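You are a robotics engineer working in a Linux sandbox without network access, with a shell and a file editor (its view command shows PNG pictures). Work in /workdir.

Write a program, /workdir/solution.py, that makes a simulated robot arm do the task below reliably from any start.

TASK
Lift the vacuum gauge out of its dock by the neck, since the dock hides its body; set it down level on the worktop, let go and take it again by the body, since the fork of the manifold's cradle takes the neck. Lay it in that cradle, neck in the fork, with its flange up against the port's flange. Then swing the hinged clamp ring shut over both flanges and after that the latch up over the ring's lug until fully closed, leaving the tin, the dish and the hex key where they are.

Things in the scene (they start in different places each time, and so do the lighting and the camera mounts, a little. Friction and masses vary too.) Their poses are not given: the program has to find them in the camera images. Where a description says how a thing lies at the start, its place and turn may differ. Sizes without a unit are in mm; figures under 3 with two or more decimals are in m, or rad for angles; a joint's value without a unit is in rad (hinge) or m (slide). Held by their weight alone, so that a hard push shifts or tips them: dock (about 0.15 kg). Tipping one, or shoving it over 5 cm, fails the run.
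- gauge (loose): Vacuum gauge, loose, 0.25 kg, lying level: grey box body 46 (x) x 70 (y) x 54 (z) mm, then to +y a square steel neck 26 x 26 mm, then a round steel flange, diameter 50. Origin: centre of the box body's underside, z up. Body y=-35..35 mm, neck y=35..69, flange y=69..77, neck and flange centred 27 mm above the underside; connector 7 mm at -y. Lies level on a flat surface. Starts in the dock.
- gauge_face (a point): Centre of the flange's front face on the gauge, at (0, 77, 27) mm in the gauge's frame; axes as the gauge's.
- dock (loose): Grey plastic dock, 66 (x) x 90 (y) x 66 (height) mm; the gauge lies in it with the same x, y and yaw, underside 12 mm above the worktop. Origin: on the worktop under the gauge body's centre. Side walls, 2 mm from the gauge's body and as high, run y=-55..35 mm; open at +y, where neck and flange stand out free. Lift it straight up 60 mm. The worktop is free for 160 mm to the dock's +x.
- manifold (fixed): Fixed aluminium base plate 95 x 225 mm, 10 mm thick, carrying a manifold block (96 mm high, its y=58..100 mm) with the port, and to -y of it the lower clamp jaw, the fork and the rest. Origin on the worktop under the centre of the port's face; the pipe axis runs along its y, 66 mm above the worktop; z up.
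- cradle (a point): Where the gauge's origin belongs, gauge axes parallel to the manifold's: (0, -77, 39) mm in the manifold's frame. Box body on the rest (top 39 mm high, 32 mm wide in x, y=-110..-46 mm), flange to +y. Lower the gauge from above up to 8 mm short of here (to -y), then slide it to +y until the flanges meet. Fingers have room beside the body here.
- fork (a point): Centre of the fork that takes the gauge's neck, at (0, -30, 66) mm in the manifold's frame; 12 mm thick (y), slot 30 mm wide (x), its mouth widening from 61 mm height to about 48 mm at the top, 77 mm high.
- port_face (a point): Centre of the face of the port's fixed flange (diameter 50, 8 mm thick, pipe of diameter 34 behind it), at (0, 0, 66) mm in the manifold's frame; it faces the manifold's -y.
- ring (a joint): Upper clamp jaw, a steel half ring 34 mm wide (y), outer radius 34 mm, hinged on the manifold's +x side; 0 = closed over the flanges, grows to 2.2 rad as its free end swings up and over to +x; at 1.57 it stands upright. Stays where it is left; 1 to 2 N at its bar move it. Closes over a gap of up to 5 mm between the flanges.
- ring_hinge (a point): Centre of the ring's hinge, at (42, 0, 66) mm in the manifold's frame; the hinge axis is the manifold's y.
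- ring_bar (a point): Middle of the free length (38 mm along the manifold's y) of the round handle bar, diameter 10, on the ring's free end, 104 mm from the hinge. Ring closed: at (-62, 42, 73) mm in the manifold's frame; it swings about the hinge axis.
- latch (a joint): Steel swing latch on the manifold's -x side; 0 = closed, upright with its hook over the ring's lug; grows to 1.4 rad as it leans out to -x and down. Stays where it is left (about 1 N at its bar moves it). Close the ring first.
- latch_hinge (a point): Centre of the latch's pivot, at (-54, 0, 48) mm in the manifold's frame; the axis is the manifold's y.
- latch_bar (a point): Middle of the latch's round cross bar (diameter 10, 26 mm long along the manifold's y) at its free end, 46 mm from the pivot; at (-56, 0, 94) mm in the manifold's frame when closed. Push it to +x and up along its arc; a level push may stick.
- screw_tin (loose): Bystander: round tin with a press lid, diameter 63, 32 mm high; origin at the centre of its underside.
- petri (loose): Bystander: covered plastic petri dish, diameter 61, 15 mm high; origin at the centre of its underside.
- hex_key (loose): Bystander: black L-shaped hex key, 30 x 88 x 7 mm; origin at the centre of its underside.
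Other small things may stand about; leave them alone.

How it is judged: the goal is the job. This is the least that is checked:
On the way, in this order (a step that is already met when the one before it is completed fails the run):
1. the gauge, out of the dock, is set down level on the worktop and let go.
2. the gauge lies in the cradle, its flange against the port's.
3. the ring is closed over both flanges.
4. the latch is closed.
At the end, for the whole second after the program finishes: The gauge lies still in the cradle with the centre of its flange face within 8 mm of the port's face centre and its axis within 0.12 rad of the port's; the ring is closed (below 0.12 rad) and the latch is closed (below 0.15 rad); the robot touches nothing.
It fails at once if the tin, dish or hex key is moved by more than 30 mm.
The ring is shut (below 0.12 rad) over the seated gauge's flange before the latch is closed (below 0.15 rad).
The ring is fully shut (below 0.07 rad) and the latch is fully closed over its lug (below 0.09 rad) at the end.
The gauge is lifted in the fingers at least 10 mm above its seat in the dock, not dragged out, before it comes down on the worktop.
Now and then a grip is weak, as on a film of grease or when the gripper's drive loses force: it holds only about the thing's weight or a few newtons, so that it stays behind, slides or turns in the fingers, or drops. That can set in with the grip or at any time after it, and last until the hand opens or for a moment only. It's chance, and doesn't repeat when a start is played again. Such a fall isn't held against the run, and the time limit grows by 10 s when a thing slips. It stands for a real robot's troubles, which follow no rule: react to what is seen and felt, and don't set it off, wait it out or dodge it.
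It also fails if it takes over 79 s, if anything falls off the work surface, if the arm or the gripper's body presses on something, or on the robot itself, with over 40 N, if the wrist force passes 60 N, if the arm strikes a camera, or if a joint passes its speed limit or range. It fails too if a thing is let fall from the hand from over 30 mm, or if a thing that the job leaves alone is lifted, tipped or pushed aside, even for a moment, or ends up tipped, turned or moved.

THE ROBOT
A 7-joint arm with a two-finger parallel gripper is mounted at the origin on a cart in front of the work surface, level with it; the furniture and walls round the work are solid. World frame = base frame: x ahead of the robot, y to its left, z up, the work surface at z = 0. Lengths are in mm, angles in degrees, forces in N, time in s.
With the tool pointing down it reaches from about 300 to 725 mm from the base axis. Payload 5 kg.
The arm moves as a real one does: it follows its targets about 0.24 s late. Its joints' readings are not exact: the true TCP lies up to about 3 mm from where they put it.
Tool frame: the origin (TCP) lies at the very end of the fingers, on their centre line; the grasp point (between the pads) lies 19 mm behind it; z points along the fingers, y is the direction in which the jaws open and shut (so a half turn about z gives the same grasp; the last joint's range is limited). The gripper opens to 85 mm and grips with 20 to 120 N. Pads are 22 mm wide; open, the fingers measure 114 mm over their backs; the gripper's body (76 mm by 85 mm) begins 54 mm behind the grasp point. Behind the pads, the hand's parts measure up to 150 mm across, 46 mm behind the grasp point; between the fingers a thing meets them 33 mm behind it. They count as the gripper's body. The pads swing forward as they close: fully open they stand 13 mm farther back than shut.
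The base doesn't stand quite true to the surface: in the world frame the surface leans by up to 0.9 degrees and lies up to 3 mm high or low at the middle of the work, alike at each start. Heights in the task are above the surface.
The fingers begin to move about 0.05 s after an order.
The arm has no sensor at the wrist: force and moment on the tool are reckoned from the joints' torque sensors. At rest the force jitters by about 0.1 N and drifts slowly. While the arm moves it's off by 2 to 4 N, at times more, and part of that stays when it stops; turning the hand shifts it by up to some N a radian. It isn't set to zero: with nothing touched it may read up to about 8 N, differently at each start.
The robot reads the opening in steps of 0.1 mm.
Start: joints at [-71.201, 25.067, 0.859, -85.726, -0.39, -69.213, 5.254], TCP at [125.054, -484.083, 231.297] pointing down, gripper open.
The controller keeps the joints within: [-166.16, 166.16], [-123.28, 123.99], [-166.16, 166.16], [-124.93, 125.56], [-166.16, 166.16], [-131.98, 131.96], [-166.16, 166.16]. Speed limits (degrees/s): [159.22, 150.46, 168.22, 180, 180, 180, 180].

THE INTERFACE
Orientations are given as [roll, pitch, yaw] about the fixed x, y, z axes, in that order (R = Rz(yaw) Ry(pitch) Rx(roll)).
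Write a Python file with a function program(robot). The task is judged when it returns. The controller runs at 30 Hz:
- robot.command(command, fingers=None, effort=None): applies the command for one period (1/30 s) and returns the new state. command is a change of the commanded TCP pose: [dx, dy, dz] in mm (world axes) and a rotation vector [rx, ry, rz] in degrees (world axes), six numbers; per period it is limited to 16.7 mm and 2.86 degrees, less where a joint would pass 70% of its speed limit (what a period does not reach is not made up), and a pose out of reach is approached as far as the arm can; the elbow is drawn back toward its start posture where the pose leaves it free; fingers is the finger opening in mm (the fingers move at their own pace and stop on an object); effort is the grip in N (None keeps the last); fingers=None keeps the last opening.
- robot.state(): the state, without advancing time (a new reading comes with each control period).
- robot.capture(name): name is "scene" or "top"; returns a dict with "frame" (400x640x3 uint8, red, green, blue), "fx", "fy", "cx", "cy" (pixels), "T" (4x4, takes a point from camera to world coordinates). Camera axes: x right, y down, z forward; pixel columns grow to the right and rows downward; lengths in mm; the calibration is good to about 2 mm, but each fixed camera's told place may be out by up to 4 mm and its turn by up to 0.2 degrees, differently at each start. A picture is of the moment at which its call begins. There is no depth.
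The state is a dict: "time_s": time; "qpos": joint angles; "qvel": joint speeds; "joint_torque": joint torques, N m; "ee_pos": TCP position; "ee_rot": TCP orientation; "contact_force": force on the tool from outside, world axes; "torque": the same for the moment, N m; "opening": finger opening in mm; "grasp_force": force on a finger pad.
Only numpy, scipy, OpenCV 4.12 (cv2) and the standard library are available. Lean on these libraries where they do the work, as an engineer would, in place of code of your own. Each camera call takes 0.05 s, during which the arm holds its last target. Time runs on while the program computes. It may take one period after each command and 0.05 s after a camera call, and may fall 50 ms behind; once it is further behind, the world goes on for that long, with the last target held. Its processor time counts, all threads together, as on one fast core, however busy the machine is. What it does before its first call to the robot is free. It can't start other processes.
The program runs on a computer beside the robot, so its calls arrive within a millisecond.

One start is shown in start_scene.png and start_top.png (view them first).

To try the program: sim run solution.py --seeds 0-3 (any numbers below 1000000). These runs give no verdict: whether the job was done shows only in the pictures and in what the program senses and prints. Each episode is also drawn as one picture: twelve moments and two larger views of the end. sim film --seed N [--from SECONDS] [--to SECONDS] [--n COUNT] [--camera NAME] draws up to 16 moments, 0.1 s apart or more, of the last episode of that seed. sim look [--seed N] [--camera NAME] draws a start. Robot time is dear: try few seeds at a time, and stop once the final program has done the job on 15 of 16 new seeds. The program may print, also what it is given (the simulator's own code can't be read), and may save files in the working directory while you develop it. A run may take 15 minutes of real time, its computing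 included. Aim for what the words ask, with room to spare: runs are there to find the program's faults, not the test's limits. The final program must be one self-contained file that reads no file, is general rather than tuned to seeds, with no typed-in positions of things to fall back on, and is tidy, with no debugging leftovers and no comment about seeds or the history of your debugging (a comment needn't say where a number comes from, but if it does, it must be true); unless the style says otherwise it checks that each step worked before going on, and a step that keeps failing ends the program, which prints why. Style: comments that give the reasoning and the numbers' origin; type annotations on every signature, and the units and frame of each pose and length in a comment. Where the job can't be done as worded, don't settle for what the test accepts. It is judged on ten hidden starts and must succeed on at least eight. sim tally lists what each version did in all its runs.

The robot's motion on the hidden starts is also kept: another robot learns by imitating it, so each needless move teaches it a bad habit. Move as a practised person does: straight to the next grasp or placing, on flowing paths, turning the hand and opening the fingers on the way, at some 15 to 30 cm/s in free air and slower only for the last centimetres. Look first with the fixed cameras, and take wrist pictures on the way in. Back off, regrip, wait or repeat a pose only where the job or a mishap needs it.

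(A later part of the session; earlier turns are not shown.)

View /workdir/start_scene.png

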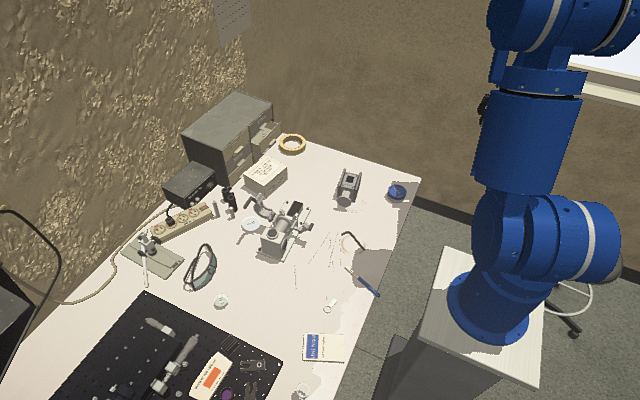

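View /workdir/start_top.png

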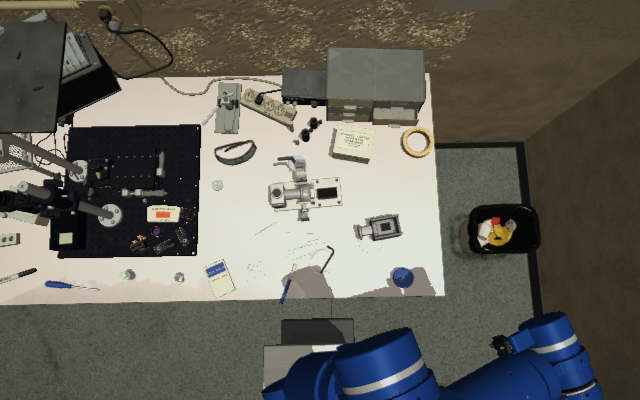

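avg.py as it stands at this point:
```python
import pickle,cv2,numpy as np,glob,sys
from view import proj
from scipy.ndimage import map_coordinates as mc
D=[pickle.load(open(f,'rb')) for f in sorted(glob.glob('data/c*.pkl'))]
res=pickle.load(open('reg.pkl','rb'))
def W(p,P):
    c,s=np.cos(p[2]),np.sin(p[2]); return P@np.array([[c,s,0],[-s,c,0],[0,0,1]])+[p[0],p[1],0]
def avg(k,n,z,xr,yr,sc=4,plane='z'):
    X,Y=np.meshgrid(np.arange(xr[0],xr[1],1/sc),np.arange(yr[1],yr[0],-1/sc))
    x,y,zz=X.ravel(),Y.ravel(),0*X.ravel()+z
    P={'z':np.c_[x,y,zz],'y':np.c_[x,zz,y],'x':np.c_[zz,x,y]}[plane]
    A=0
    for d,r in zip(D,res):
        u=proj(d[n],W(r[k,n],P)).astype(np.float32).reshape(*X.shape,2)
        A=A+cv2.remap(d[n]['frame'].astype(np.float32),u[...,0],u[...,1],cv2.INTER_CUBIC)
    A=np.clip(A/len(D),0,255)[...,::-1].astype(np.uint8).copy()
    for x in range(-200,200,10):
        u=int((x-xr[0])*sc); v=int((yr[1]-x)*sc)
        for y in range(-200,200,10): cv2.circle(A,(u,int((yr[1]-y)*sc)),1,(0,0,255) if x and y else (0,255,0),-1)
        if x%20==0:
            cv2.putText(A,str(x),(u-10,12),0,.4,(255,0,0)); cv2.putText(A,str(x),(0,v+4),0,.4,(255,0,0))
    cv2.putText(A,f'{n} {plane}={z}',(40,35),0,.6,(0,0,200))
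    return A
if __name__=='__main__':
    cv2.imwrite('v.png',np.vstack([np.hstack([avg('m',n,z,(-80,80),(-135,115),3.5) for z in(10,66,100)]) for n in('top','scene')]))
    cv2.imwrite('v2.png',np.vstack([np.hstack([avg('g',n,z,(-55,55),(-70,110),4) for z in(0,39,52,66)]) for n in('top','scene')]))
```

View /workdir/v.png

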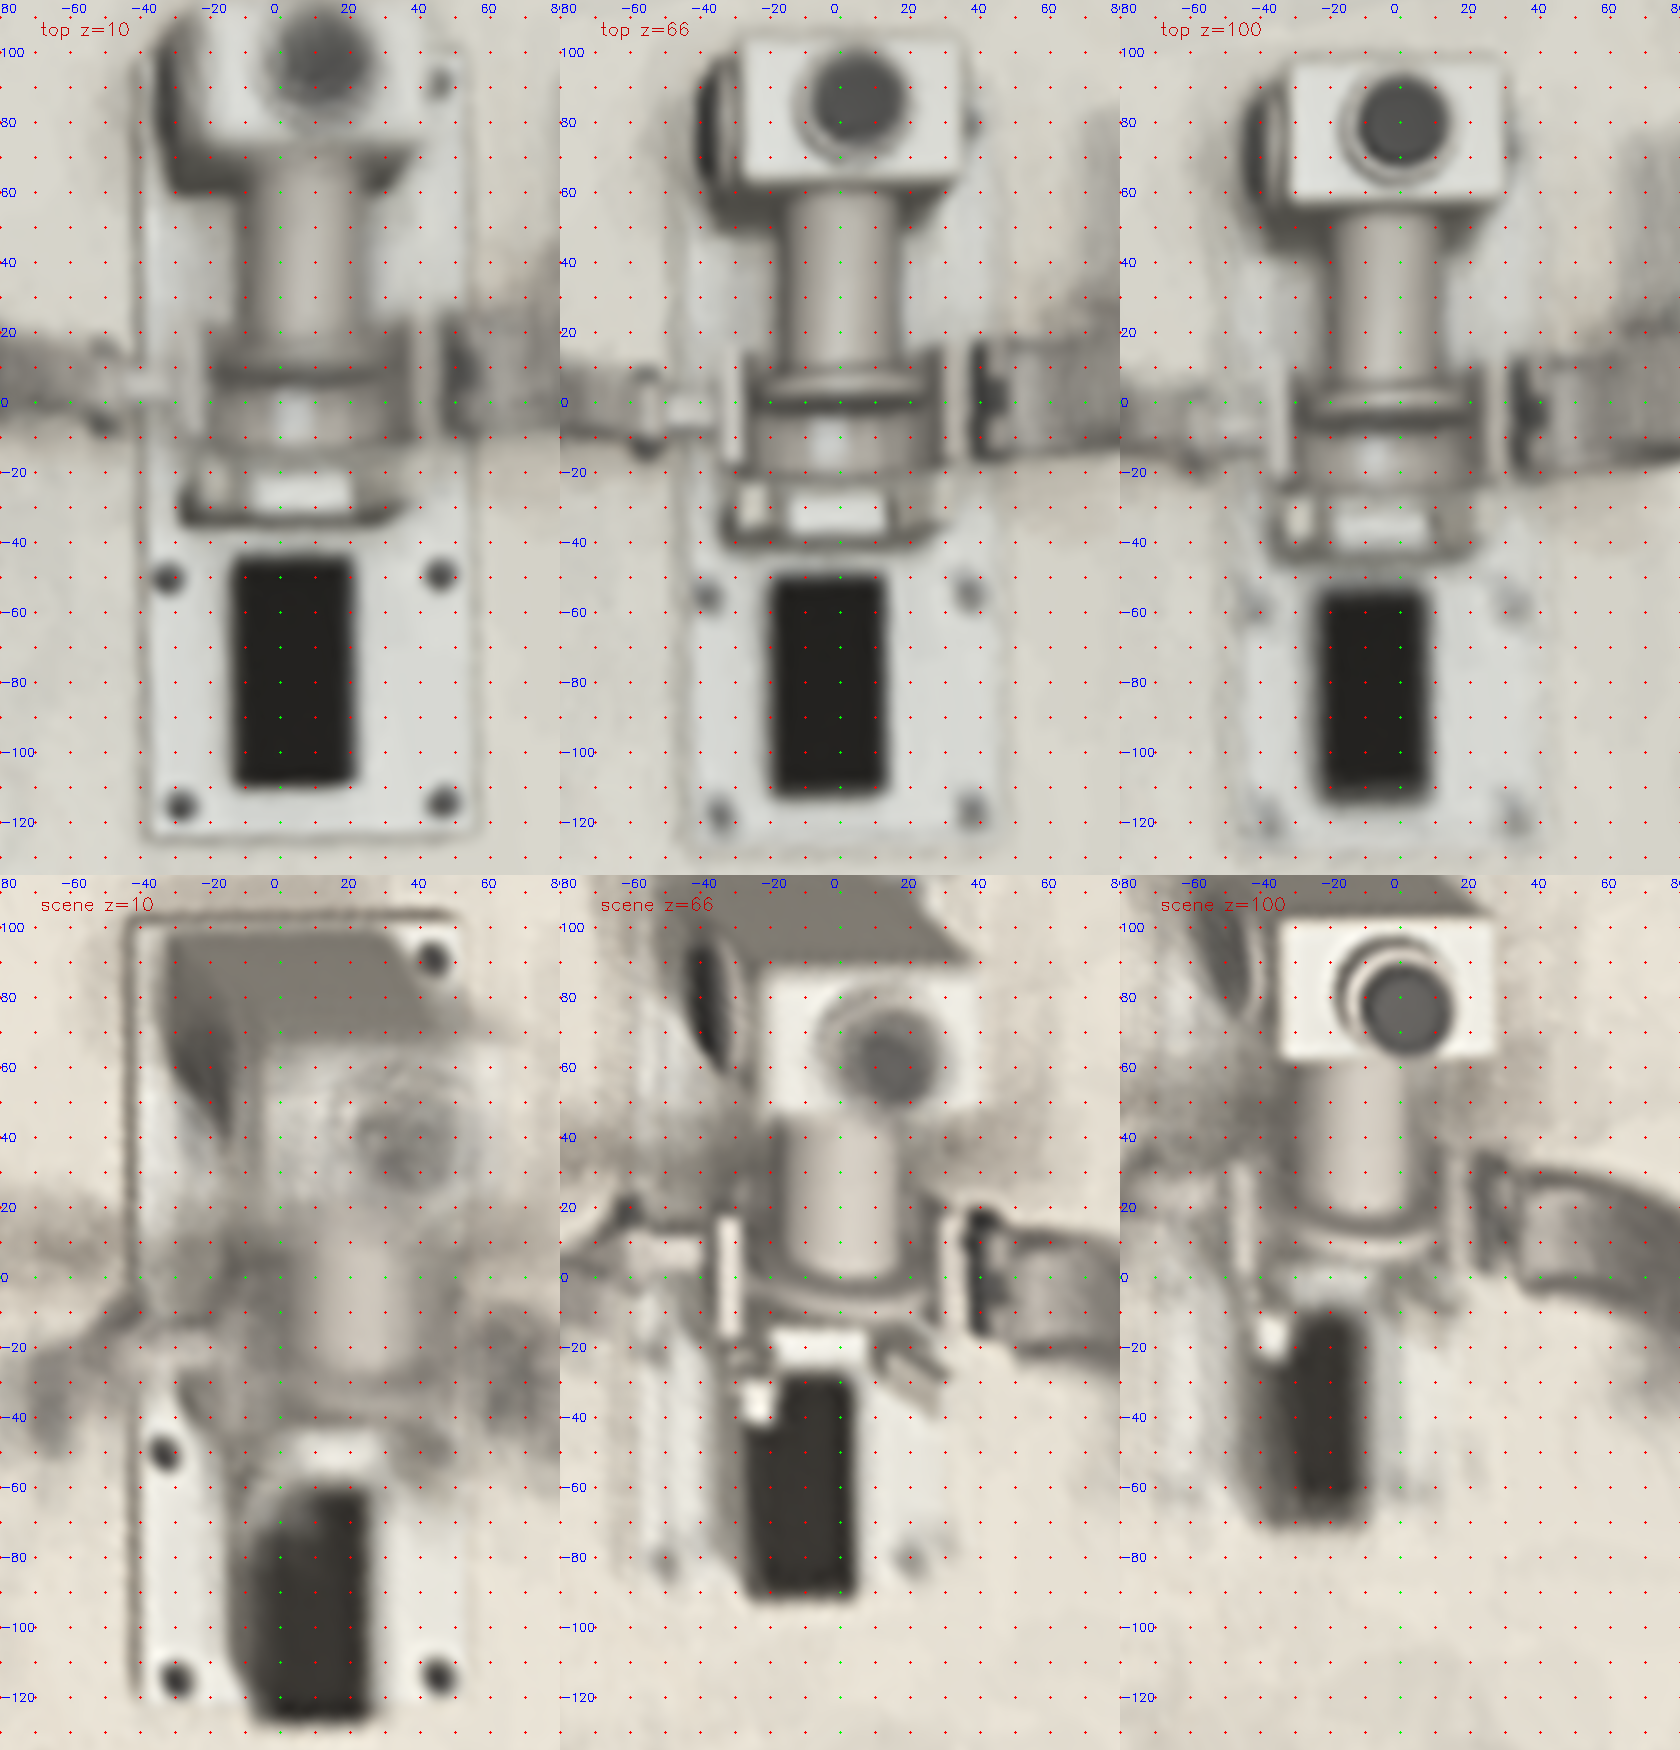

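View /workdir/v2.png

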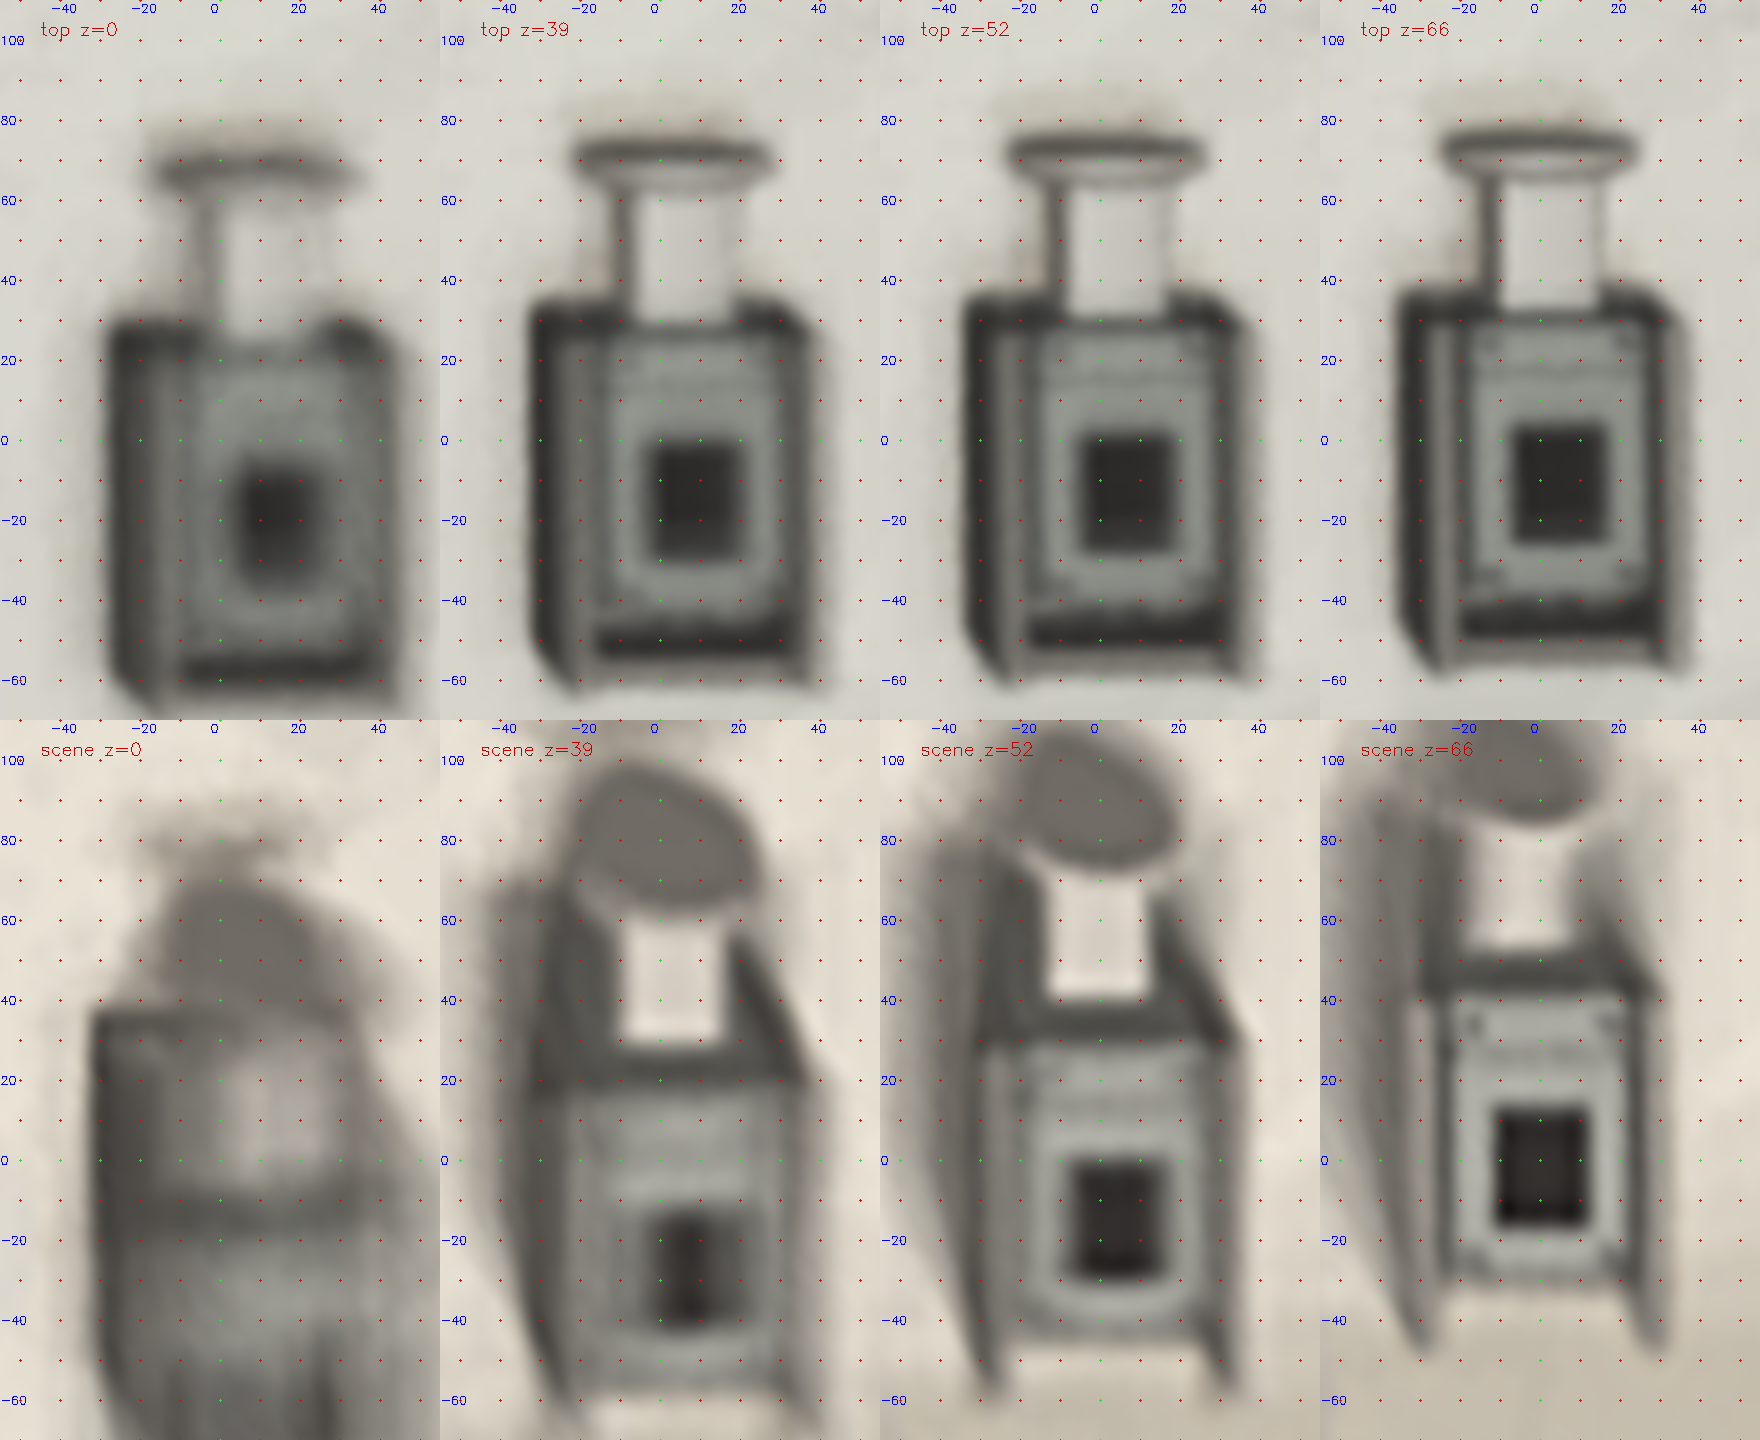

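```bash
cd /workdir; cat > t2.py <<'E'
import numpy as np, pickle
from scipy.spatial.transform import Rotation as Ro
def program(robot):
    s=robot.state(); p=s['ee_pos'].copy(); R=Ro.from_euler('xyz',s['ee_rot'],degrees=True)
    L=[]
    def step(d,rv=np.zeros(3),f=None):
        nonlocal p
        p=p+d; s=robot.command(np.r_[d,rv],f); L.append((p.copy(),s)); return s
    def go(q,T,f=None,w=10):
        nonlocal R
        Rt=Ro.from_euler('xyz',[180,0,-90],degrees=True); rv=(Rt*R.inv()).as_rotvec(degrees=True); d=np.array(q)-p
        n=int(T*30); u=np.linspace(0,1,n+1); u=u**3*(10-15*u+6*u*u)
        for k in np.diff(u): s=step(d*k,rv*k,f)
        R=Rt
        for i in range(w): s=step(np.zeros(3))
        return s
    def touch(x,y,T=1.5,z=60):
        go([x,y,z],T,0,0); s=go([x,y,14],1); f0=s['contact_force'][2]; out=[]
        for i in range(90):
            s=step(np.array([0,0,-.4])); out.append((p[2],s['ee_pos'][2],s['contact_force'][2]-f0))
            if out[-1][2]>8: break
        for i in range(15):
            s=step(np.zeros(3)); out.append((p[2],s['ee_pos'][2],s['contact_force'][2]-f0))
            if out[-1][2]>25: break
        print(x,y,np.round(s['ee_pos'],1),np.round(s['qpos'])); print(np.round(out[-26::2],1).T)
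        go([x,y,z],.8,w=0)
    go([450,-350,230],2,0,0)
    touch(600,-170); touch(640,-330)
    for x in (660,680,690,700):
        for z in (100,30):
            s=go([x,-320,z],.6); print(x,z,np.round(s['ee_pos'],1),np.round(s['ee_rot'],1),np.round(s['qpos']))
    go([600,-200,80],1);touch(440,-170); touch(420,120); touch(480,280)
    pickle.dump(L,open('log/t2.pkl','wb'))
E
sim run t2.py --seeds 1
```

```text
seed 1: stopped at 24.54 s: the force at the wrist passed 60 N (24.54 s)
  peaks (forces smoothed over 0.04 s; joint_speed as a share of its limit): {'wrist_N': 60.5, 'joint_speed': 0.54}
  printed:
    600 -170 [ 600.2 -170.5    1.6] [-15.  54.   7. -73.  -7. -53.  83.]
    [[ 7.6  6.8  6.   5.2  4.4  3.6  2.8  2.   1.2  0.4 -0.4 -1.2 -2. ]
     [11.  10.1  9.2  8.4  7.6  6.8  6.   5.3  4.5  3.7  2.9  2.2  1.6]
     [ 1.8  1.7  1.6  2.   1.9  1.9  2.2  2.   2.   2.2  2.3  2.1 33. ]]
    640 -330 [ 639.7 -331.1    1. ] [-29.  67.  15. -45. -15. -70.  72.]
    [[ 7.2  6.4  5.6  4.8  4.   3.2  2.4  1.6  0.8 -0.  -0.8 -1.6 -2.4]
     [10.4  9.6  8.8  8.   7.2  6.4  5.6  4.8  4.   3.2  2.4  1.7  1. ]
     [-0.2 -0.  -0.1 -0.3 -0.2 -0.3 -0.1 -0.2 -0.7 -0.7 -0.8 -1.2 16.6]]
    660 100 [ 659.3 -321.4  100.4] [-1.799e+02 -1.000e-01 -9.000e+01] [-28.  64.  19. -34. -17. -84.  73.]
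    660 30 [ 661.  -319.1   33. ] [-1.80e+02 -1.00e-01 -8.99e+01] [-28.  67.  18. -38. -17. -76.  73.]
    680 100 [ 678.3 -323.1   97. ] [179.9  -0.2 -90.3] [-27.  69.  26. -22. -24. -91.  73.]
    680 30 [ 680.7 -319.5   33.1] [-1.80e+02 -1.00e-01 -8.99e+01] [-28.  71.  24. -29. -23. -82.  74.]
    690 100 [ 689.9 -320.6   90.7] [179.9   0.2 -90.2] [-30.  70.  45. -20. -42. -96.  74.]
    690 30 [ 688.3 -323.5   33.1] [ 1.799e+02 -1.000e-01 -9.030e+01] [-32.  71.  40. -30. -38. -86.  77.]
    700 100 [ 700.6 -316.7   84.7] [179.9   0.4 -89.8] [-35.  71.  68. -24. -63. -99.  77.]
    700 30 [ 697.9 -320.9   29. ] [ 1.798e+02 -1.000e-01 -8.990e+01] [-36.  72.  56. -31. -53. -89.  80.]
    440 -170 [ 439.3 -170.2    2.4] [ -18.   41.    3. -106.   -3.  -33.   77.]
    [[13.6 12.8 12.  11.2 10.4  9.6  8.8  8.   7.2  6.4  5.6  4.8]
     [ 8.9  9.1  9.   8.6  7.9  7.1  6.4  5.6  4.8  4.1  3.3  2.5]
     [-0.1 -0.1  0.2 -0.2 -0.2 -0.6 -0.7 -0.1 -0.2  0.1 -0.2 17. ]]
seed 1 drawn, picture: /workdir/pics/film_26_1.png
1 run
```

```bash
cd /workdir; cat > t2.py <<'E'
import numpy as np, pickle
from scipy.spatial.transform import Rotation as Ro
np.set_printoptions(suppress=True,linewidth=200)
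def program(robot):
    s=robot.state(); p=s['ee_pos'].copy(); R=Ro.from_euler('xyz',s['ee_rot'],degrees=True)
    L=[]
    def step(d,rv=np.zeros(3),f=None):
        nonlocal p
        p=p+d; s=robot.command(np.r_[d,rv],f); L.append((p.copy(),s)); return s
    def go(q,T,f=None,w=10):
        nonlocal R
        Rt=Ro.from_euler('xyz',[180,0,-90],degrees=True); rv=(Rt*R.inv()).as_rotvec(degrees=True); d=np.array(q)-p
        n=int(T*30); u=np.linspace(0,1,n+1); u=u**3*(10-15*u+6*u*u)
        for k in np.diff(u): s=step(d*k,rv*k,f)
        R=Rt
        for i in range(w): s=step(np.zeros(3))
        return s
    def touch(x,y,v,back,T=1.5,z=60):
        go([x,y,z],T,0,0); s=go([x,y,8],1); f0=s['contact_force'][2]; out=[]
        for i in range(120):
            s=step(np.array([0,0,-v/30])); out.append((p[2],s['ee_pos'][2],s['contact_force'][2]-f0))
            if out[-1][2]>4: break
        zc=s['ee_pos'][2]
        for i in range(15):
            s=step(np.array([0,0,zc+(back if i<2 else 0)-p[2]])); out.append((p[2],s['ee_pos'][2],s['contact_force'][2]-f0))
        print(x,y,v,back,round(zc,2)); print(np.round(out[-19:],1).T)
        go([x,y,z],.8,w=0)
    go([450,-350,230],2,0,0)
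    touch(600,-170,8,0); touch(640,-330,8,4)
    touch(440,-170,8,8); touch(420,120,5,0); touch(480,280,12,8)
    go([550,280,60],1,w=30); step(np.array([0,0,5.]))
    print(np.round([step(np.zeros(3))['ee_pos'][2] for i in range(25)],2))
    pickle.dump(L,open('log/t2.pkl','wb'))
E
sim run t2.py --seeds 1
```

```text
seed 1: stopped at 26.80 s: the force at the wrist passed 60 N (26.8 s)
  peaks (forces smoothed over 0.04 s; joint_speed as a share of its limit): {'wrist_N': 60.05, 'joint_speed': 0.38}
  printed:
    600 -170 8 0 1.69
    [[-0.  -0.3 -0.5 -0.8  1.7  1.7  1.7  1.7  1.7  1.7  1.7  1.7  1.7  1.7  1.7  1.7  1.7  1.7  1.7]
     [ 2.5  2.2  1.9  1.7  1.6  1.6  1.6  1.7  1.7  1.7  1.7  1.7  1.7  1.7  1.7  1.7  1.7  1.7  1.7]
     [ 1.8  1.7  1.8 13.9 27.9 27.4 25.9 24.4 23.7 22.7 22.  21.7 20.9 20.5 20.1 19.5 18.8 18.5 17.9]]
    640 -330 8 4 1.03
    [[-0.5 -0.8 -1.1 -1.3  5.   5.   1.   1.   1.   1.   1.   1.   1.   1.   1.   1.   1.   1.   1. ]
     [ 1.8  1.6  1.3  1.   1.   1.   1.   1.   1.   1.   1.   1.   1.   1.   1.   1.   1.   1.   1. ]
     [-0.3 -0.1 -0.1  5.7 19.9 19.2 18.8 18.8 19.1 19.  19.  19.  19.  18.7 19.1 19.1 18.7 19.1 18.8]]
    440 -170 8 8 2.54
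    [[ 1.3  1.1  0.8  0.5 10.5 10.5  2.5  2.5  2.5  2.5  2.5  2.5  2.5  2.5  2.5  2.5  2.5  2.5  2.5]
     [ 3.2  2.9  2.7  2.5  2.5  2.5  2.5  2.5  2.5  2.6  2.6  2.6  2.7  2.8  2.9  3.   3.1  3.1  3.2]
     [-0.5 -0.2 -0.4 18.6 37.9 37.6 30.5 24.4 19.  14.9 11.6  8.3 -0.1 -0.2  0.   0.3  0.5  0.2  0.2]]
    420 120 5 0 3.74
    [[ 2.7  2.5  2.3  2.2  3.7  3.7  3.7  3.7  3.7  3.7  3.7  3.7  3.7  3.7  3.7  3.7  3.7  3.7  3.7]
     [ 4.2  4.   3.9  3.7  3.7  3.7  3.7  3.7  3.7  3.7  3.7  3.7  3.7  3.7  3.7  3.7  3.7  3.7  3.7]
     [ 1.6  1.6  1.5 15.6 30.8 32.9 32.9 32.9 33.  33.  33.1 33.1 33.  32.8 32.8 33.6 33.6 33.8 33.8]]
seed 1 drawn, picture: /workdir/pics/film_27_1.png
1 run
```

```bash
cd /workdir; cat > idn.py <<'E'
import pickle,numpy as np
from scipy.optimize import least_squares
from scipy.signal import lfilter
L,C=pickle.load(open('log/t1.pkl','rb'))
t=np.array([s['time_s'] for p,s in L]); U=np.array([p for p,s in L]); Y=np.array([s['ee_pos'] for p,s in L])
def sim(x,U):
    tt=np.arange(0,t[-1]+.01,.001); i=np.clip(np.searchsorted(t-1/30+x[0],tt,'right')-1,0,None); u=U[i]-U[0]
    for tau in x[1:]:
        a=np.exp(-.001/abs(tau)); u=lfilter([1-a],[1,-a],u,axis=0)
    return np.array([np.interp(t,tt,u[:,k]) for k in range(3)]).T+U[0]
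for n in (1,2,3):
  best=[]
  for d in np.arange(0,.2,.01):
    o=least_squares(lambda x:(sim(np.r_[d,x],U)-Y).ravel(),.05+.03*np.arange(n)); best.append((np.sqrt(np.mean(o.fun**2)),d,o.x,abs(o.fun).max()))
  print(sorted(best,key=lambda b:b[0])[:2])
E
python3 idn.py
```

```text
[(np.float64(1.4323270658379383), np.float64(0.13), array([0.12290077]), np.float64(6.261757862542787)), (np.float64(1.4345653708609722), np.float64(0.14), array([0.11300632]), np.float64(5.956260644070049))]
[(np.float64(1.4313910483342716), np.float64(0.13), array([0.00322982, 0.11998313]), np.float64(6.1644543076331715)), (np.float64(1.4329019267670207), np.float64(0.12), array([0.01414855, 0.11947139]), np.float64(6.197139238353024))]
[(np.float64(1.4313112710267648), np.float64(0.13), array([-0.00188483,  0.00188106,  0.11983799]), np.float64(6.157374927141994)), (np.float64(1.432297050730602), np.float64(0.12), array([-0.0072596 ,  0.00727453,  0.11949626]), np.float64(6.1779942276997915))]
```

```bash
cd /workdir; cat > vis.py <<'E'
from __future__ import annotations

from dataclasses import dataclass, replace
from typing import Any, Callable, Sequence

import cv2
import numpy as np
from scipy.spatial.transform import Rotation

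cv2.setNumThreads(1)

Vec = np.ndarray   # a point or direction, mm
Pose = np.ndarray  # 4x4, takes a point (mm) from a thing's frame to its parent's (the world unless said)
UP = np.array([0.0, 0.0, 1.0])


# ------------------------------------------------------------------ poses

def pose(xyz: Sequence[float] = (0, 0, 0), rotvec: Sequence[float] = (0, 0, 0)) -> Pose:
    """Pose from a position (mm) and a rotation vector (rad), both in the parent frame."""
    out = np.eye(4)
    out[:3, :3] = cv2.Rodrigues(np.array(rotvec, float))[0]
    out[:3, 3] = xyz
    return out


def apply(frame: Pose, points: Sequence[float] | np.ndarray) -> np.ndarray:
    """Points (mm) given in `frame`, expressed in its parent."""
    return np.asarray(points, float) @ frame[:3, :3].T + frame[:3, 3]


def inv(frame: Pose) -> Pose:
    return np.linalg.inv(frame)


def yaw_of(frame: Pose) -> float:
    """Heading (rad) of a frame, taken from its y axis, which is the long axis of every thing here."""
    return float(np.arctan2(-frame[0, 1], frame[1, 1]))


# The worktop in the world frame. Its lean is the same at each start; these figures are a plane
# through points touched with the fingertips (2.5 mm high at x = 550, y = 0).
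WORKTOP = pose((0, 0, 5.3), (0.0037, 0.0053, 0))


def on_worktop(x: float, y: float, yaw: float, height: float = 0.0) -> Pose:
    """World pose of a level thing at world x, y (mm), `height` mm above the worktop, turned by yaw (rad)."""
    return WORKTOP @ pose((x, y, height), (0, 0, yaw))


# ------------------------------------------------------------------ shapes

@dataclass(frozen=True)
class Solid:
    """A convex prism in its thing's frame (mm). Faces of one group are taken to look equally bright."""
    corners: np.ndarray
    faces: list[np.ndarray]
    normals: np.ndarray
    groups: np.ndarray
    albedo: float  # brightness beside the worktop's; below 0 for a thing that only hides others

    def moved(self, by: Pose) -> Solid:
        return replace(self, corners=apply(by, self.corners), normals=self.normals @ by[:3, :3].T)


def prism(outline: np.ndarray, axis: int, ends: tuple[float, float], albedo: float) -> Solid:
    """Convex outline (mm, counter-clockwise in the two other axes) drawn out along `axis` between `ends`."""
    n = len(outline)
    corners = np.vstack([np.insert(outline, axis, end, axis=1) for end in ends])
    edges = np.roll(outline, -1, axis=0) - outline
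    sides = np.insert(edges[:, ::-1] * (1, -1), axis, 0.0, axis=1)
    normals = np.vstack([sides / np.linalg.norm(sides, axis=1)[:, None], -np.eye(3)[axis], np.eye(3)[axis]])
    faces = [np.array([i, (i + 1) % n, (i + 1) % n + n, i + n]) for i in range(n)]
    groups = np.r_[np.arange(n) // max(n // 8, 1), 8, 9]
    return Solid(corners, faces + [np.arange(n), np.arange(n) + n], normals, groups, albedo)


def box(x: tuple[float, float], y: tuple[float, float], z: tuple[float, float], albedo: float) -> Solid:
    """Box from its extents, mm."""
    return prism(np.array([(x[0], y[0]), (x[1], y[0]), (x[1], y[1]), (x[0], y[1])], float), 2, z, albedo)


def rod(axis: int, centre: tuple[float, float], radius: float, ends: tuple[float, float], albedo: float) -> Solid:
    """Cylinder along `axis`, its centre given in the two other axes, mm."""
    angles = np.linspace(0, 2 * np.pi, 16, endpoint=False)
    return prism(np.c_[np.cos(angles), np.sin(angles)] * radius + centre, axis, ends, albedo)


# Sizes are the task's; what it leaves out (display, screws, cap, widths) and the shades were
# measured in camera pictures. Each list is in the frame that the task gives for the thing.
STEEL, ALUMINIUM, CASE, PLASTIC, DARK, BLACK, HIDES = 0.92, 1.0, 0.68, 0.58, 0.38, 0.17, -1.0
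GAUGE = [
    box((-23, 23), (-35, 35), (0, 54), CASE),
    box((-12, 12), (-21, 9), (53, 54.3), BLACK),
    box((-13, 13), (35, 69), (14, 40), STEEL),
    rod(1, (0, 27), 25, (69, 77), STEEL),
]
DOCK = [
    box((-33, -25), (-55, 35), (0, 66), PLASTIC),
    box((25, 33), (-55, 35), (0, 66), PLASTIC),
    box((-25, 25), (-55, -47), (0, 48), PLASTIC),
    box((-25, 25), (-47, 35), (0, 12), DARK),
]
MANIFOLD = [
    box((-40, 55), (-123, 102), (0, 10), ALUMINIUM),
    *[rod(2, at, 4, (10, 11), DARK) for at in ((-31, -50), (46, -50), (-29, -115), (46, -115), (45, 92))],
    box((-31, 31), (58, 100), (10, 96), ALUMINIUM),
    rod(2, (0, 79), 17, (96, 100), STEEL),
    rod(2, (0, 79), 13, (100, 104), DARK),
    rod(0, (79, 62), 20, (-37, -31), DARK),
    rod(1, (0, 66), 17, (8, 58), STEEL),
    rod(1, (0, 66), 25, (0, 8), STEEL),
    box((-15, 15), (-109, -47), (10, 36), ALUMINIUM),
    box((-16, 16), (-110, -46), (36, 39), BLACK),
    box((-27, 27), (-36, -24), (10, 52), ALUMINIUM),
    box((-27, -18), (-36, -24), (52, 77), ALUMINIUM),
    box((18, 27), (-36, -24), (52, 77), ALUMINIUM),
    box((-34, 34), (-17, 17), (10, 42), PLASTIC),
    box((-34, -27), (-17, 17), (42, 66), STEEL),
    box((27, 34), (-17, 17), (42, 66), STEEL),
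]
SEAT = pose((0, 0, 12))        # the gauge in the dock's frame
CRADLE = pose((0, -77, 39))    # the seated gauge in the manifold's frame
DOCKED_GAUGE = GAUGE + [part.moved(inv(SEAT)) for part in DOCK]  # both in the gauge's frame


# ------------------------------------------------------------------ pictures

BLUR = 0.7  # px; smooths the pictures' jagged edges, so that they shift evenly with the pose
FINE = 4    # drawn points per pixel and axis


class View:
    """One picture in grey, with its camera."""

    def __init__(self, shot: dict[str, Any]) -> None:
        self.grey = cv2.GaussianBlur(shot["frame"].astype(np.float32).mean(axis=2), (0, 0), BLUR)
        self.focal = np.array([shot["fx"], shot["fy"]])
        self.centre = np.array([shot["cx"], shot["cy"]])
        self.from_world = inv(np.asarray(shot["T"], float))

    def pixels(self, points: np.ndarray) -> np.ndarray:
        """Column and row of points (mm) in the camera's frame."""
        return points[..., :2] / points[..., 2:] * self.focal + self.centre

    def sample(self, points: np.ndarray) -> np.ndarray:
        """Brightness at a two-dimensional array of world points (mm)."""
        at = self.pixels(apply(self.from_world, points)).astype(np.float32)
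        return cv2.remap(self.grey, at, None, cv2.INTER_LINEAR, borderMode=cv2.BORDER_REPLICATE)


@dataclass
class Drawing:
    """How a thing should look in a window of a picture."""
    corner: np.ndarray  # the window's first column and row
    cover: np.ndarray   # rows x columns x face groups: each group's share of the pixel (group 0: worktop)
    shades: np.ndarray  # each group's expected brightness beside the worktop's
    used: np.ndarray    # pixels on or just beside the thing that nothing hides
    points: np.ndarray  # the surface point behind each pixel, thing's frame, mm

    def patch(self, view: View, margin: int = 0) -> np.ndarray:
        """The same window of the real picture, `margin` pixels wider all round."""
        size = np.array(self.used.shape[::-1])
        return cv2.getRectSubPix(view.grey, tuple(size + 2 * margin), tuple(self.corner + (size - 1) / 2))


def draw(view: View, solids: list[Solid], where: Pose) -> Drawing:
    """Draw the solids at world pose `where` with a depth buffer."""
    to_camera = view.from_world @ where
    corners = [apply(to_camera, solid.corners) for solid in solids]
    outline = view.pixels(np.vstack([c for c, solid in zip(corners, solids) if solid.albedo >= 0]))
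    corner = np.floor(outline.min(axis=0)).astype(int) - 4
    size = np.ceil(outline.max(axis=0)).astype(int) + 5 - corner
    rays = [(((np.arange(size[k] * FINE) + 0.5) / FINE - 0.5 + corner[k] - view.centre[k]) / view.focal[k])
            .astype(np.float32) for k in (0, 1)]
    label = np.zeros(size[::-1] * FINE, np.int32)
    nearness = np.zeros(label.shape, np.float32)  # 1 / depth
    shades = np.ones(10 * len(solids) + 1)
    for index, (solid, points) in enumerate(zip(solids, corners)):
        fine = (view.pixels(points) - corner + 0.5) * FINE - 0.5
        low = np.maximum(np.floor(fine.min(axis=0)).astype(int), 0)
        high = np.minimum(np.ceil(fine.max(axis=0)).astype(int) + 1, size * FINE)
        if (high <= low).any():
            continue
        normals = solid.normals @ to_camera[:3, :3].T
        offsets = (normals * points[[face[0] for face in solid.faces]]).sum(axis=1)
        face_at = np.full((high - low)[::-1], -1, np.int32)
        sixteenths = np.round((fine - low) * 16).astype(np.int32)
        for k in np.flatnonzero(offsets < 0):
            cv2.fillConvexPoly(face_at, sixteenths[solid.faces[k]], int(k), shift=4)
        plane = (normals / np.minimum(offsets, -1e-3)[:, None]).astype(np.float32).T
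        near = (plane[0][face_at] * rays[0][low[0]:high[0]] + plane[1][face_at] * rays[1][low[1]:high[1], None]
                + plane[2][face_at]).clip(max=1 / points[:, 2].min())
        window = np.s_[low[1]:high[1], low[0]:high[0]]
        front = (face_at >= 0) & (near > nearness[window])
        nearness[window][front] = near[front]
        groups = 1 + 10 * index + solid.groups
        label[window][front] = groups[face_at[front]]
        # The light comes from above: upright faces are about half as bright as level ones.
        shades[groups] = solid.albedo * (0.52 + 0.48 * (solid.normals @ where[2, :3]).clip(0))
    shown = np.bincount(label.ravel(), minlength=len(shades)) > 0
    label, shades = (np.cumsum(shown) - 1)[label], shades[shown]
    pixel = (np.arange(label.shape[0]) // FINE * size[0])[:, None] + np.arange(label.shape[1]) // FINE
    cover = np.bincount((pixel * len(shades) + label).ravel(), minlength=size.prod() * len(shades))
    cover = cover.reshape(size[1], size[0], -1).astype(np.float32) / FINE ** 2
    own = (cover[..., 1:] @ (shades[1:] >= 0) > 0).astype(np.uint8)
    hidden = (cover @ (shades < 0) > 0).astype(np.uint8)
    used = cv2.dilate(own, np.ones((5, 5))) > cv2.dilate(hidden, np.ones((3, 3)))
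    # An outline moves with the nearer of the surfaces that meet there.
    near = cv2.dilate(nearness[FINE // 2::FINE, FINE // 2::FINE], np.ones((3, 3)))
    depth = 1 / np.where(near > 0, near, cv2.dilate(near, np.ones((7, 7))).clip(1e-4))
    columns, rows = np.meshgrid(*[ray.reshape(-1, FINE).mean(axis=1) for ray in rays])
    points = apply(inv(to_camera), np.dstack([columns * depth, rows * depth, depth]))
    cover = cv2.GaussianBlur(cover, (5, 5), BLUR).reshape(cover.shape)
    return Drawing(corner, cover, shades.clip(0), used, points)


def slopes(image: np.ndarray) -> np.ndarray:
    """Brightness change per pixel along columns and rows, stacked on a new last axis."""
    return np.stack(np.gradient(image, axis=(1, 0)), axis=-1)


def edges(image: np.ndarray) -> np.ndarray:
    """Slopes of the log brightness, strong ones capped: much the same in light and in shadow."""
    slope = slopes(np.log(image + 25))
    return (slope / (np.linalg.norm(slope, axis=-1, keepdims=True) + 0.06)).astype(np.float32)


def match(view: View, drawing: Drawing, margin: int) -> tuple[float, np.ndarray]:
    """Best agreement of edges (1 = perfect) within `margin` pixels, and the shift (px) that gives it."""
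    expected = edges(200 * drawing.cover @ drawing.shades) * drawing.used[..., None]
    seen = edges(drawing.patch(view, margin))
    power = cv2.matchTemplate((seen ** 2).sum(axis=-1), drawing.used.astype(np.float32), cv2.TM_CCORR)
    scores = cv2.matchTemplate(seen, expected, cv2.TM_CCORR) / np.sqrt((power + 5) * ((expected ** 2).sum() + 5))
    _, best, _, at = cv2.minMaxLoc(scores)
    return best, np.array(at) - margin


def shifted(view: View, where: Pose, shift: np.ndarray) -> Pose:
    """World pose moved level so that its picture moves by `shift` pixels."""
    around = view.pixels(apply(view.from_world, where[:3, 3] + np.array([(0, 0, 0), (1, 0, 0), (0, 1, 0)])))
    return pose((*np.linalg.solve((around[1:] - around[0]).T, shift), 0)) @ where


def refine(view: View, solids: list[Solid], where: Pose, freedoms: np.ndarray, rounds: int) -> Pose:
    """Gauss-Newton fit of the drawn thing to the picture, to a fraction of a pixel.

    `freedoms` has one row per motion allowed: a shift (mm) and a rotation (rad) in the thing's frame.
    Each face's brightness is fitted along with the pose, since the light varies. Slopes are compared,
    not brightness, so that a shadow spoils only the pixels along its edge, and those are weighted down.
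    """
    for _ in range(rounds):
        drawing = draw(view, solids, where)
        used = drawing.used
        seen = slopes(drawing.patch(view))[used].ravel()
        faces = slopes(drawing.cover)[used].transpose(0, 2, 1).reshape(len(seen), -1)
        nominal = faces @ drawing.shades
        prior = drawing.shades * np.sqrt((seen @ seen) / (nominal @ nominal + 1e-6))
        to_camera = view.from_world @ where
        points = drawing.points[used]
        rest = view.pixels(apply(to_camera, points))
        flow = np.zeros((*used.shape, len(freedoms), 2))
        flow[used] = np.stack([view.pixels(apply(to_camera @ pose(f[:3], f[3:]), points)) - rest
                               for f in freedoms], axis=1)
        shades, weights = prior, np.ones(len(seen))
        for _ in range(3):
            change = -np.einsum("rck,rcfk->rcf", slopes(drawing.cover @ shades), flow)
            motion = slopes(change)[used].transpose(0, 2, 1).reshape(len(seen), -1)
            design = np.hstack([faces, motion]).astype(np.float32)
            stiffness = np.r_[np.full(len(prior), 0.05), np.full(len(freedoms), 20.0)]
            weighted = design.T * weights.astype(np.float32)
            answer = np.linalg.solve(weighted @ design + np.diag(stiffness),
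                                     weighted @ seen + stiffness * np.r_[prior, np.zeros(len(freedoms))])
            shades, step = answer[:len(prior)], answer[len(prior):]
            weights = 1 / (1 + ((seen - design @ answer) / 6) ** 2)
        twist = step @ freedoms
        where = where @ pose(twist[:3], twist[3:])
        if np.abs(step).max() < 0.25:
            break
    return where


def level_freedoms(where: Pose) -> np.ndarray:
    """Sliding (1 mm) and turning (0.02 rad, about 1 mm at a thing's end) on a level support."""
    x, y, z = where[:3, :3]
    return np.array([np.r_[x, 0, 0, 0], np.r_[y, 0, 0, 0], np.r_[0, 0, 0, 0.02 * z]])


def locate(view: View, solids: list[Solid], guess: Pose, margin: int, rounds: int = 5) -> tuple[float, Pose]:
    """Agreement and world pose of a thing that lies within `margin` pixels of `guess`, at the same height."""
    where = shifted(view, guess, match(view, draw(view, solids, guess), margin)[1])
    where = refine(view, solids, where, level_freedoms(where), rounds)
    return match(view, draw(view, solids, where), 0)[0], where
E
cat > vt.py <<'E'
import os; os.environ['OPENBLAS_NUM_THREADS']='1'
from vis import *
import pickle,glob,time
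D=[pickle.load(open(f,'rb')) for f in sorted(glob.glob('data/c*.pkl'))]
res=pickle.load(open('reg.pkl','rb')); out=[]; ims=[]
np.set_printoptions(suppress=True,precision=1,linewidth=200)
def xyw(p): return np.r_[p[:2,3],np.degrees(yaw_of(p))]
E=[]
for i,(d,r) in enumerate(zip(D,res)):
    V={n:View(d[n]) for n in('top','scene')}; o={}; e=[]
    for k,S,h in(('m',MANIFOLD,0),('g',DOCKED_GAUGE,12)):
        t=time.time()
        s1,p1=locate(V['top'],S,on_worktop(*r[k,'top'],h),4)
        s2,p2=locate(V['scene'],S,p1,6)
        print(k,xyw(p1),xyw(p2)-xyw(p1),'%.2f %.2f %.2fs'%(s1,s2,time.time()-t),end='  ')
        o[k,'top']=p1;o[k,'scene']=p2; e+=list(xyw(p2)-xyw(p1))
        if i in(0,9,22):
          for n,p in(('top',p1),('scene',p2)):
            dr=draw(V[n],S,p); a=np.vstack([cv2.resize(x,(300,300),interpolation=cv2.INTER_CUBIC) for x in(dr.patch(V[n]),(200*dr.cover@dr.shades).astype(np.float32))]); ims.append(a)
    print(); out.append(o); E.append(e)
E=np.array(E); np.set_printoptions(precision=2);print(E.mean(0),E.std(0),(E[:,:3]-E[:,3:]).std(0))
pickle.dump(out,open('fit.pkl','wb'))
cv2.imwrite('v.png',np.vstack([np.hstack(ims[i:i+6]) for i in(0,6)]))
E
python3 vt.py
```

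View /workdir/v.png

```text
m [494.6 124.9   2.2] [2.9 3.4 0. ] 0.74 0.70 0.08s  g [ 571.3 -328.5  -10.2] [2.2 2.6 0.7] 0.85 0.67 0.03s  
m [581.7 110.9  12.7] [ 4.8 -1.4 -0.2] 0.63 0.66 0.07s  g [ 481.7 -342.1   -8.6] [4.6 1.4 0.8] 0.80 0.71 0.03s  
m [543.3  76.7 -12. ] [-5.4  6.8  0.1] 0.60 0.58 0.10s  g [ 602.7 -150.2   -6.2] [-6.4  9.7  0.9] 0.79 0.76 0.03s  
m [577.1  28.8 -14.2] [-8.1  1.5 -0.1] 0.64 0.68 0.08s  g [ 491.8 -304.1    2.4] [-8.7  3.3  0.8] 0.89 0.78 0.03s  
m [520.  201.4 -12.5] [ 3.2 -0.3  0.3] 0.77 0.72 0.09s  g [ 577.9 -306.5  -13.5] [ 5.9 -1.4  0.7] 0.88 0.75 0.03s  
m [622.1 132.2  -6.4] [5.2 0.7 0.1] 0.74 0.67 0.08s  g [ 446.3 -328.9  -25.9] [ 6.  -1.5  1.4] 0.82 0.63 0.03s  
m [556.7 184.4  -5.2] [ 3.2  1.4 -0.2] 0.75 0.72 0.08s  g [ 435.3 -231.9   -3.4] [2.8 1.9 0.9] 0.83 0.86 0.03s  
m [485.3 142.8  -7.8] [-4.1  1.8 -0.3] 0.75 0.69 0.08s  g [ 509.4 -185.6   18.5] [-5.4  3.  -0.2] 0.87 0.89 0.02s  
m [522.9  41.5 -10.3] [-0.1  0.1  0. ] 0.69 0.66 0.05s  g [ 438.  -186.8   19.2] [-0.8  0.9 -0. ] 0.78 0.85 0.03s  
m [615.2 -52.4  -6.7] [2.5 1.3 0. ] 0.73 0.56 0.06s  g [ 463.4 -156.5  -12.5] [2.5 1.5 1. ] 0.81 0.73 0.03s  
m [528.8 152.8   7.7] [-7.6  2.1  0. ] 0.74 0.70 0.07s  g [ 576.2 -297.1    3.9] [-7.4  4.9  0.9] 0.86 0.76 0.03s  
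m [496.3 126.4 -10.7] [5.5 1.1 0. ] 0.75 0.70 0.07s  g [ 597.  -322.3   -0.1] [5.8 0.1 0.7] 0.85 0.65 0.03s  
m [531.7 123.3  -9.4] [-0.1 -3.3 -0.2] 0.75 0.70 0.07s  g [ 524.  -200.8  -10.4] [-0.1 -3.4  0.9] 0.84 0.85 0.03s  
m [508.5 203.4   7.6] [ 2.9 -1.3 -0. ] 0.68 0.63 0.07s  g [ 536.8 -144.8   -1.4] [ 2.4 -0.3  1. ] 0.73 0.83 0.03s  
m [569.8 132.  -13.1] [-1.3 -2.3 -0.4] 0.76 0.69 0.08s  g [ 570.8 -183.8    3.7] [-2.9 -0.   0.8] 0.82 0.82 0.03s  
m [607.2  56.6 -14.4] [-3.7 -0.  -0.1] 0.74 0.68 0.08s  g [ 471.4 -142.1  -12.3] [-4.  -0.1  1. ] 0.83 0.84 0.03s  
m [510.8 100.2  -4.1] [6.3 1.  0.2] 0.70 0.69 0.09s  g [ 437.  -139.3   16.4] [6.7 0.9 0.1] 0.76 0.85 0.04s  
m [531.7 -13.2  -4.4] [ 2.6  9.1 -0.3] 0.66 0.69 0.07s  g [ 558.6 -249.4   23.6] [ 0.7 11.2 -0.6] 0.85 0.89 0.03s  
m [535.4  83.5 -12.8] [-3.7 -4.5  0.1] 0.73 0.66 0.08s  g [ 584.4 -222.2    8.9] [-3.7 -5.3  0.6] 0.85 0.87 0.03s  
m [585.5  92.5  10.5] [-1.7 -1.7 -0. ] 0.66 0.68 0.07s  g [ 594.4 -162.    15.9] [-2.5 -1.5 -0.3] 0.86 0.84 0.02s  
m [562.1 157.8   0.5] [ 0.3  1.  -0.2] 0.46 0.56 0.08s  g [ 602.4 -257.8   28.7] [ 0.   1.6 -1. ] 0.75 0.87 0.03s  
m [566.1 135.  -11.7] [-0.6 -5.  -0.2] 0.70 0.67 0.08s  g [ 586.6 -134.7    8.3] [-0.8 -3.8  1. ] 0.80 0.86 0.03s  
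m [503.5 233.4 -11.5] [-4.4  3.4  0.2] 0.66 0.52 0.09s  g [ 418.2 -170.8   -9.8] [-3.2  4.5  2.3] 0.75 0.60 0.05s  
m [578.   59.1   4.1] [-5.7  5.4 -0. ] 0.66 0.70 0.07s  g [ 597.3 -214.4   21.1] [-6.6  7.4 -0.5] 0.88 0.87 0.02s  
[-0.31  0.84 -0.05 -0.54  1.57  0.58] [4.2  3.22 0.18 4.51 3.87 0.7 ] [0.92 1.35 0.67]
[ WARN:0@3.043] global loadsave.cpp:1063 imwrite_ Unsupported depth image for selected encoder is fallbacked to CV_8U.
```

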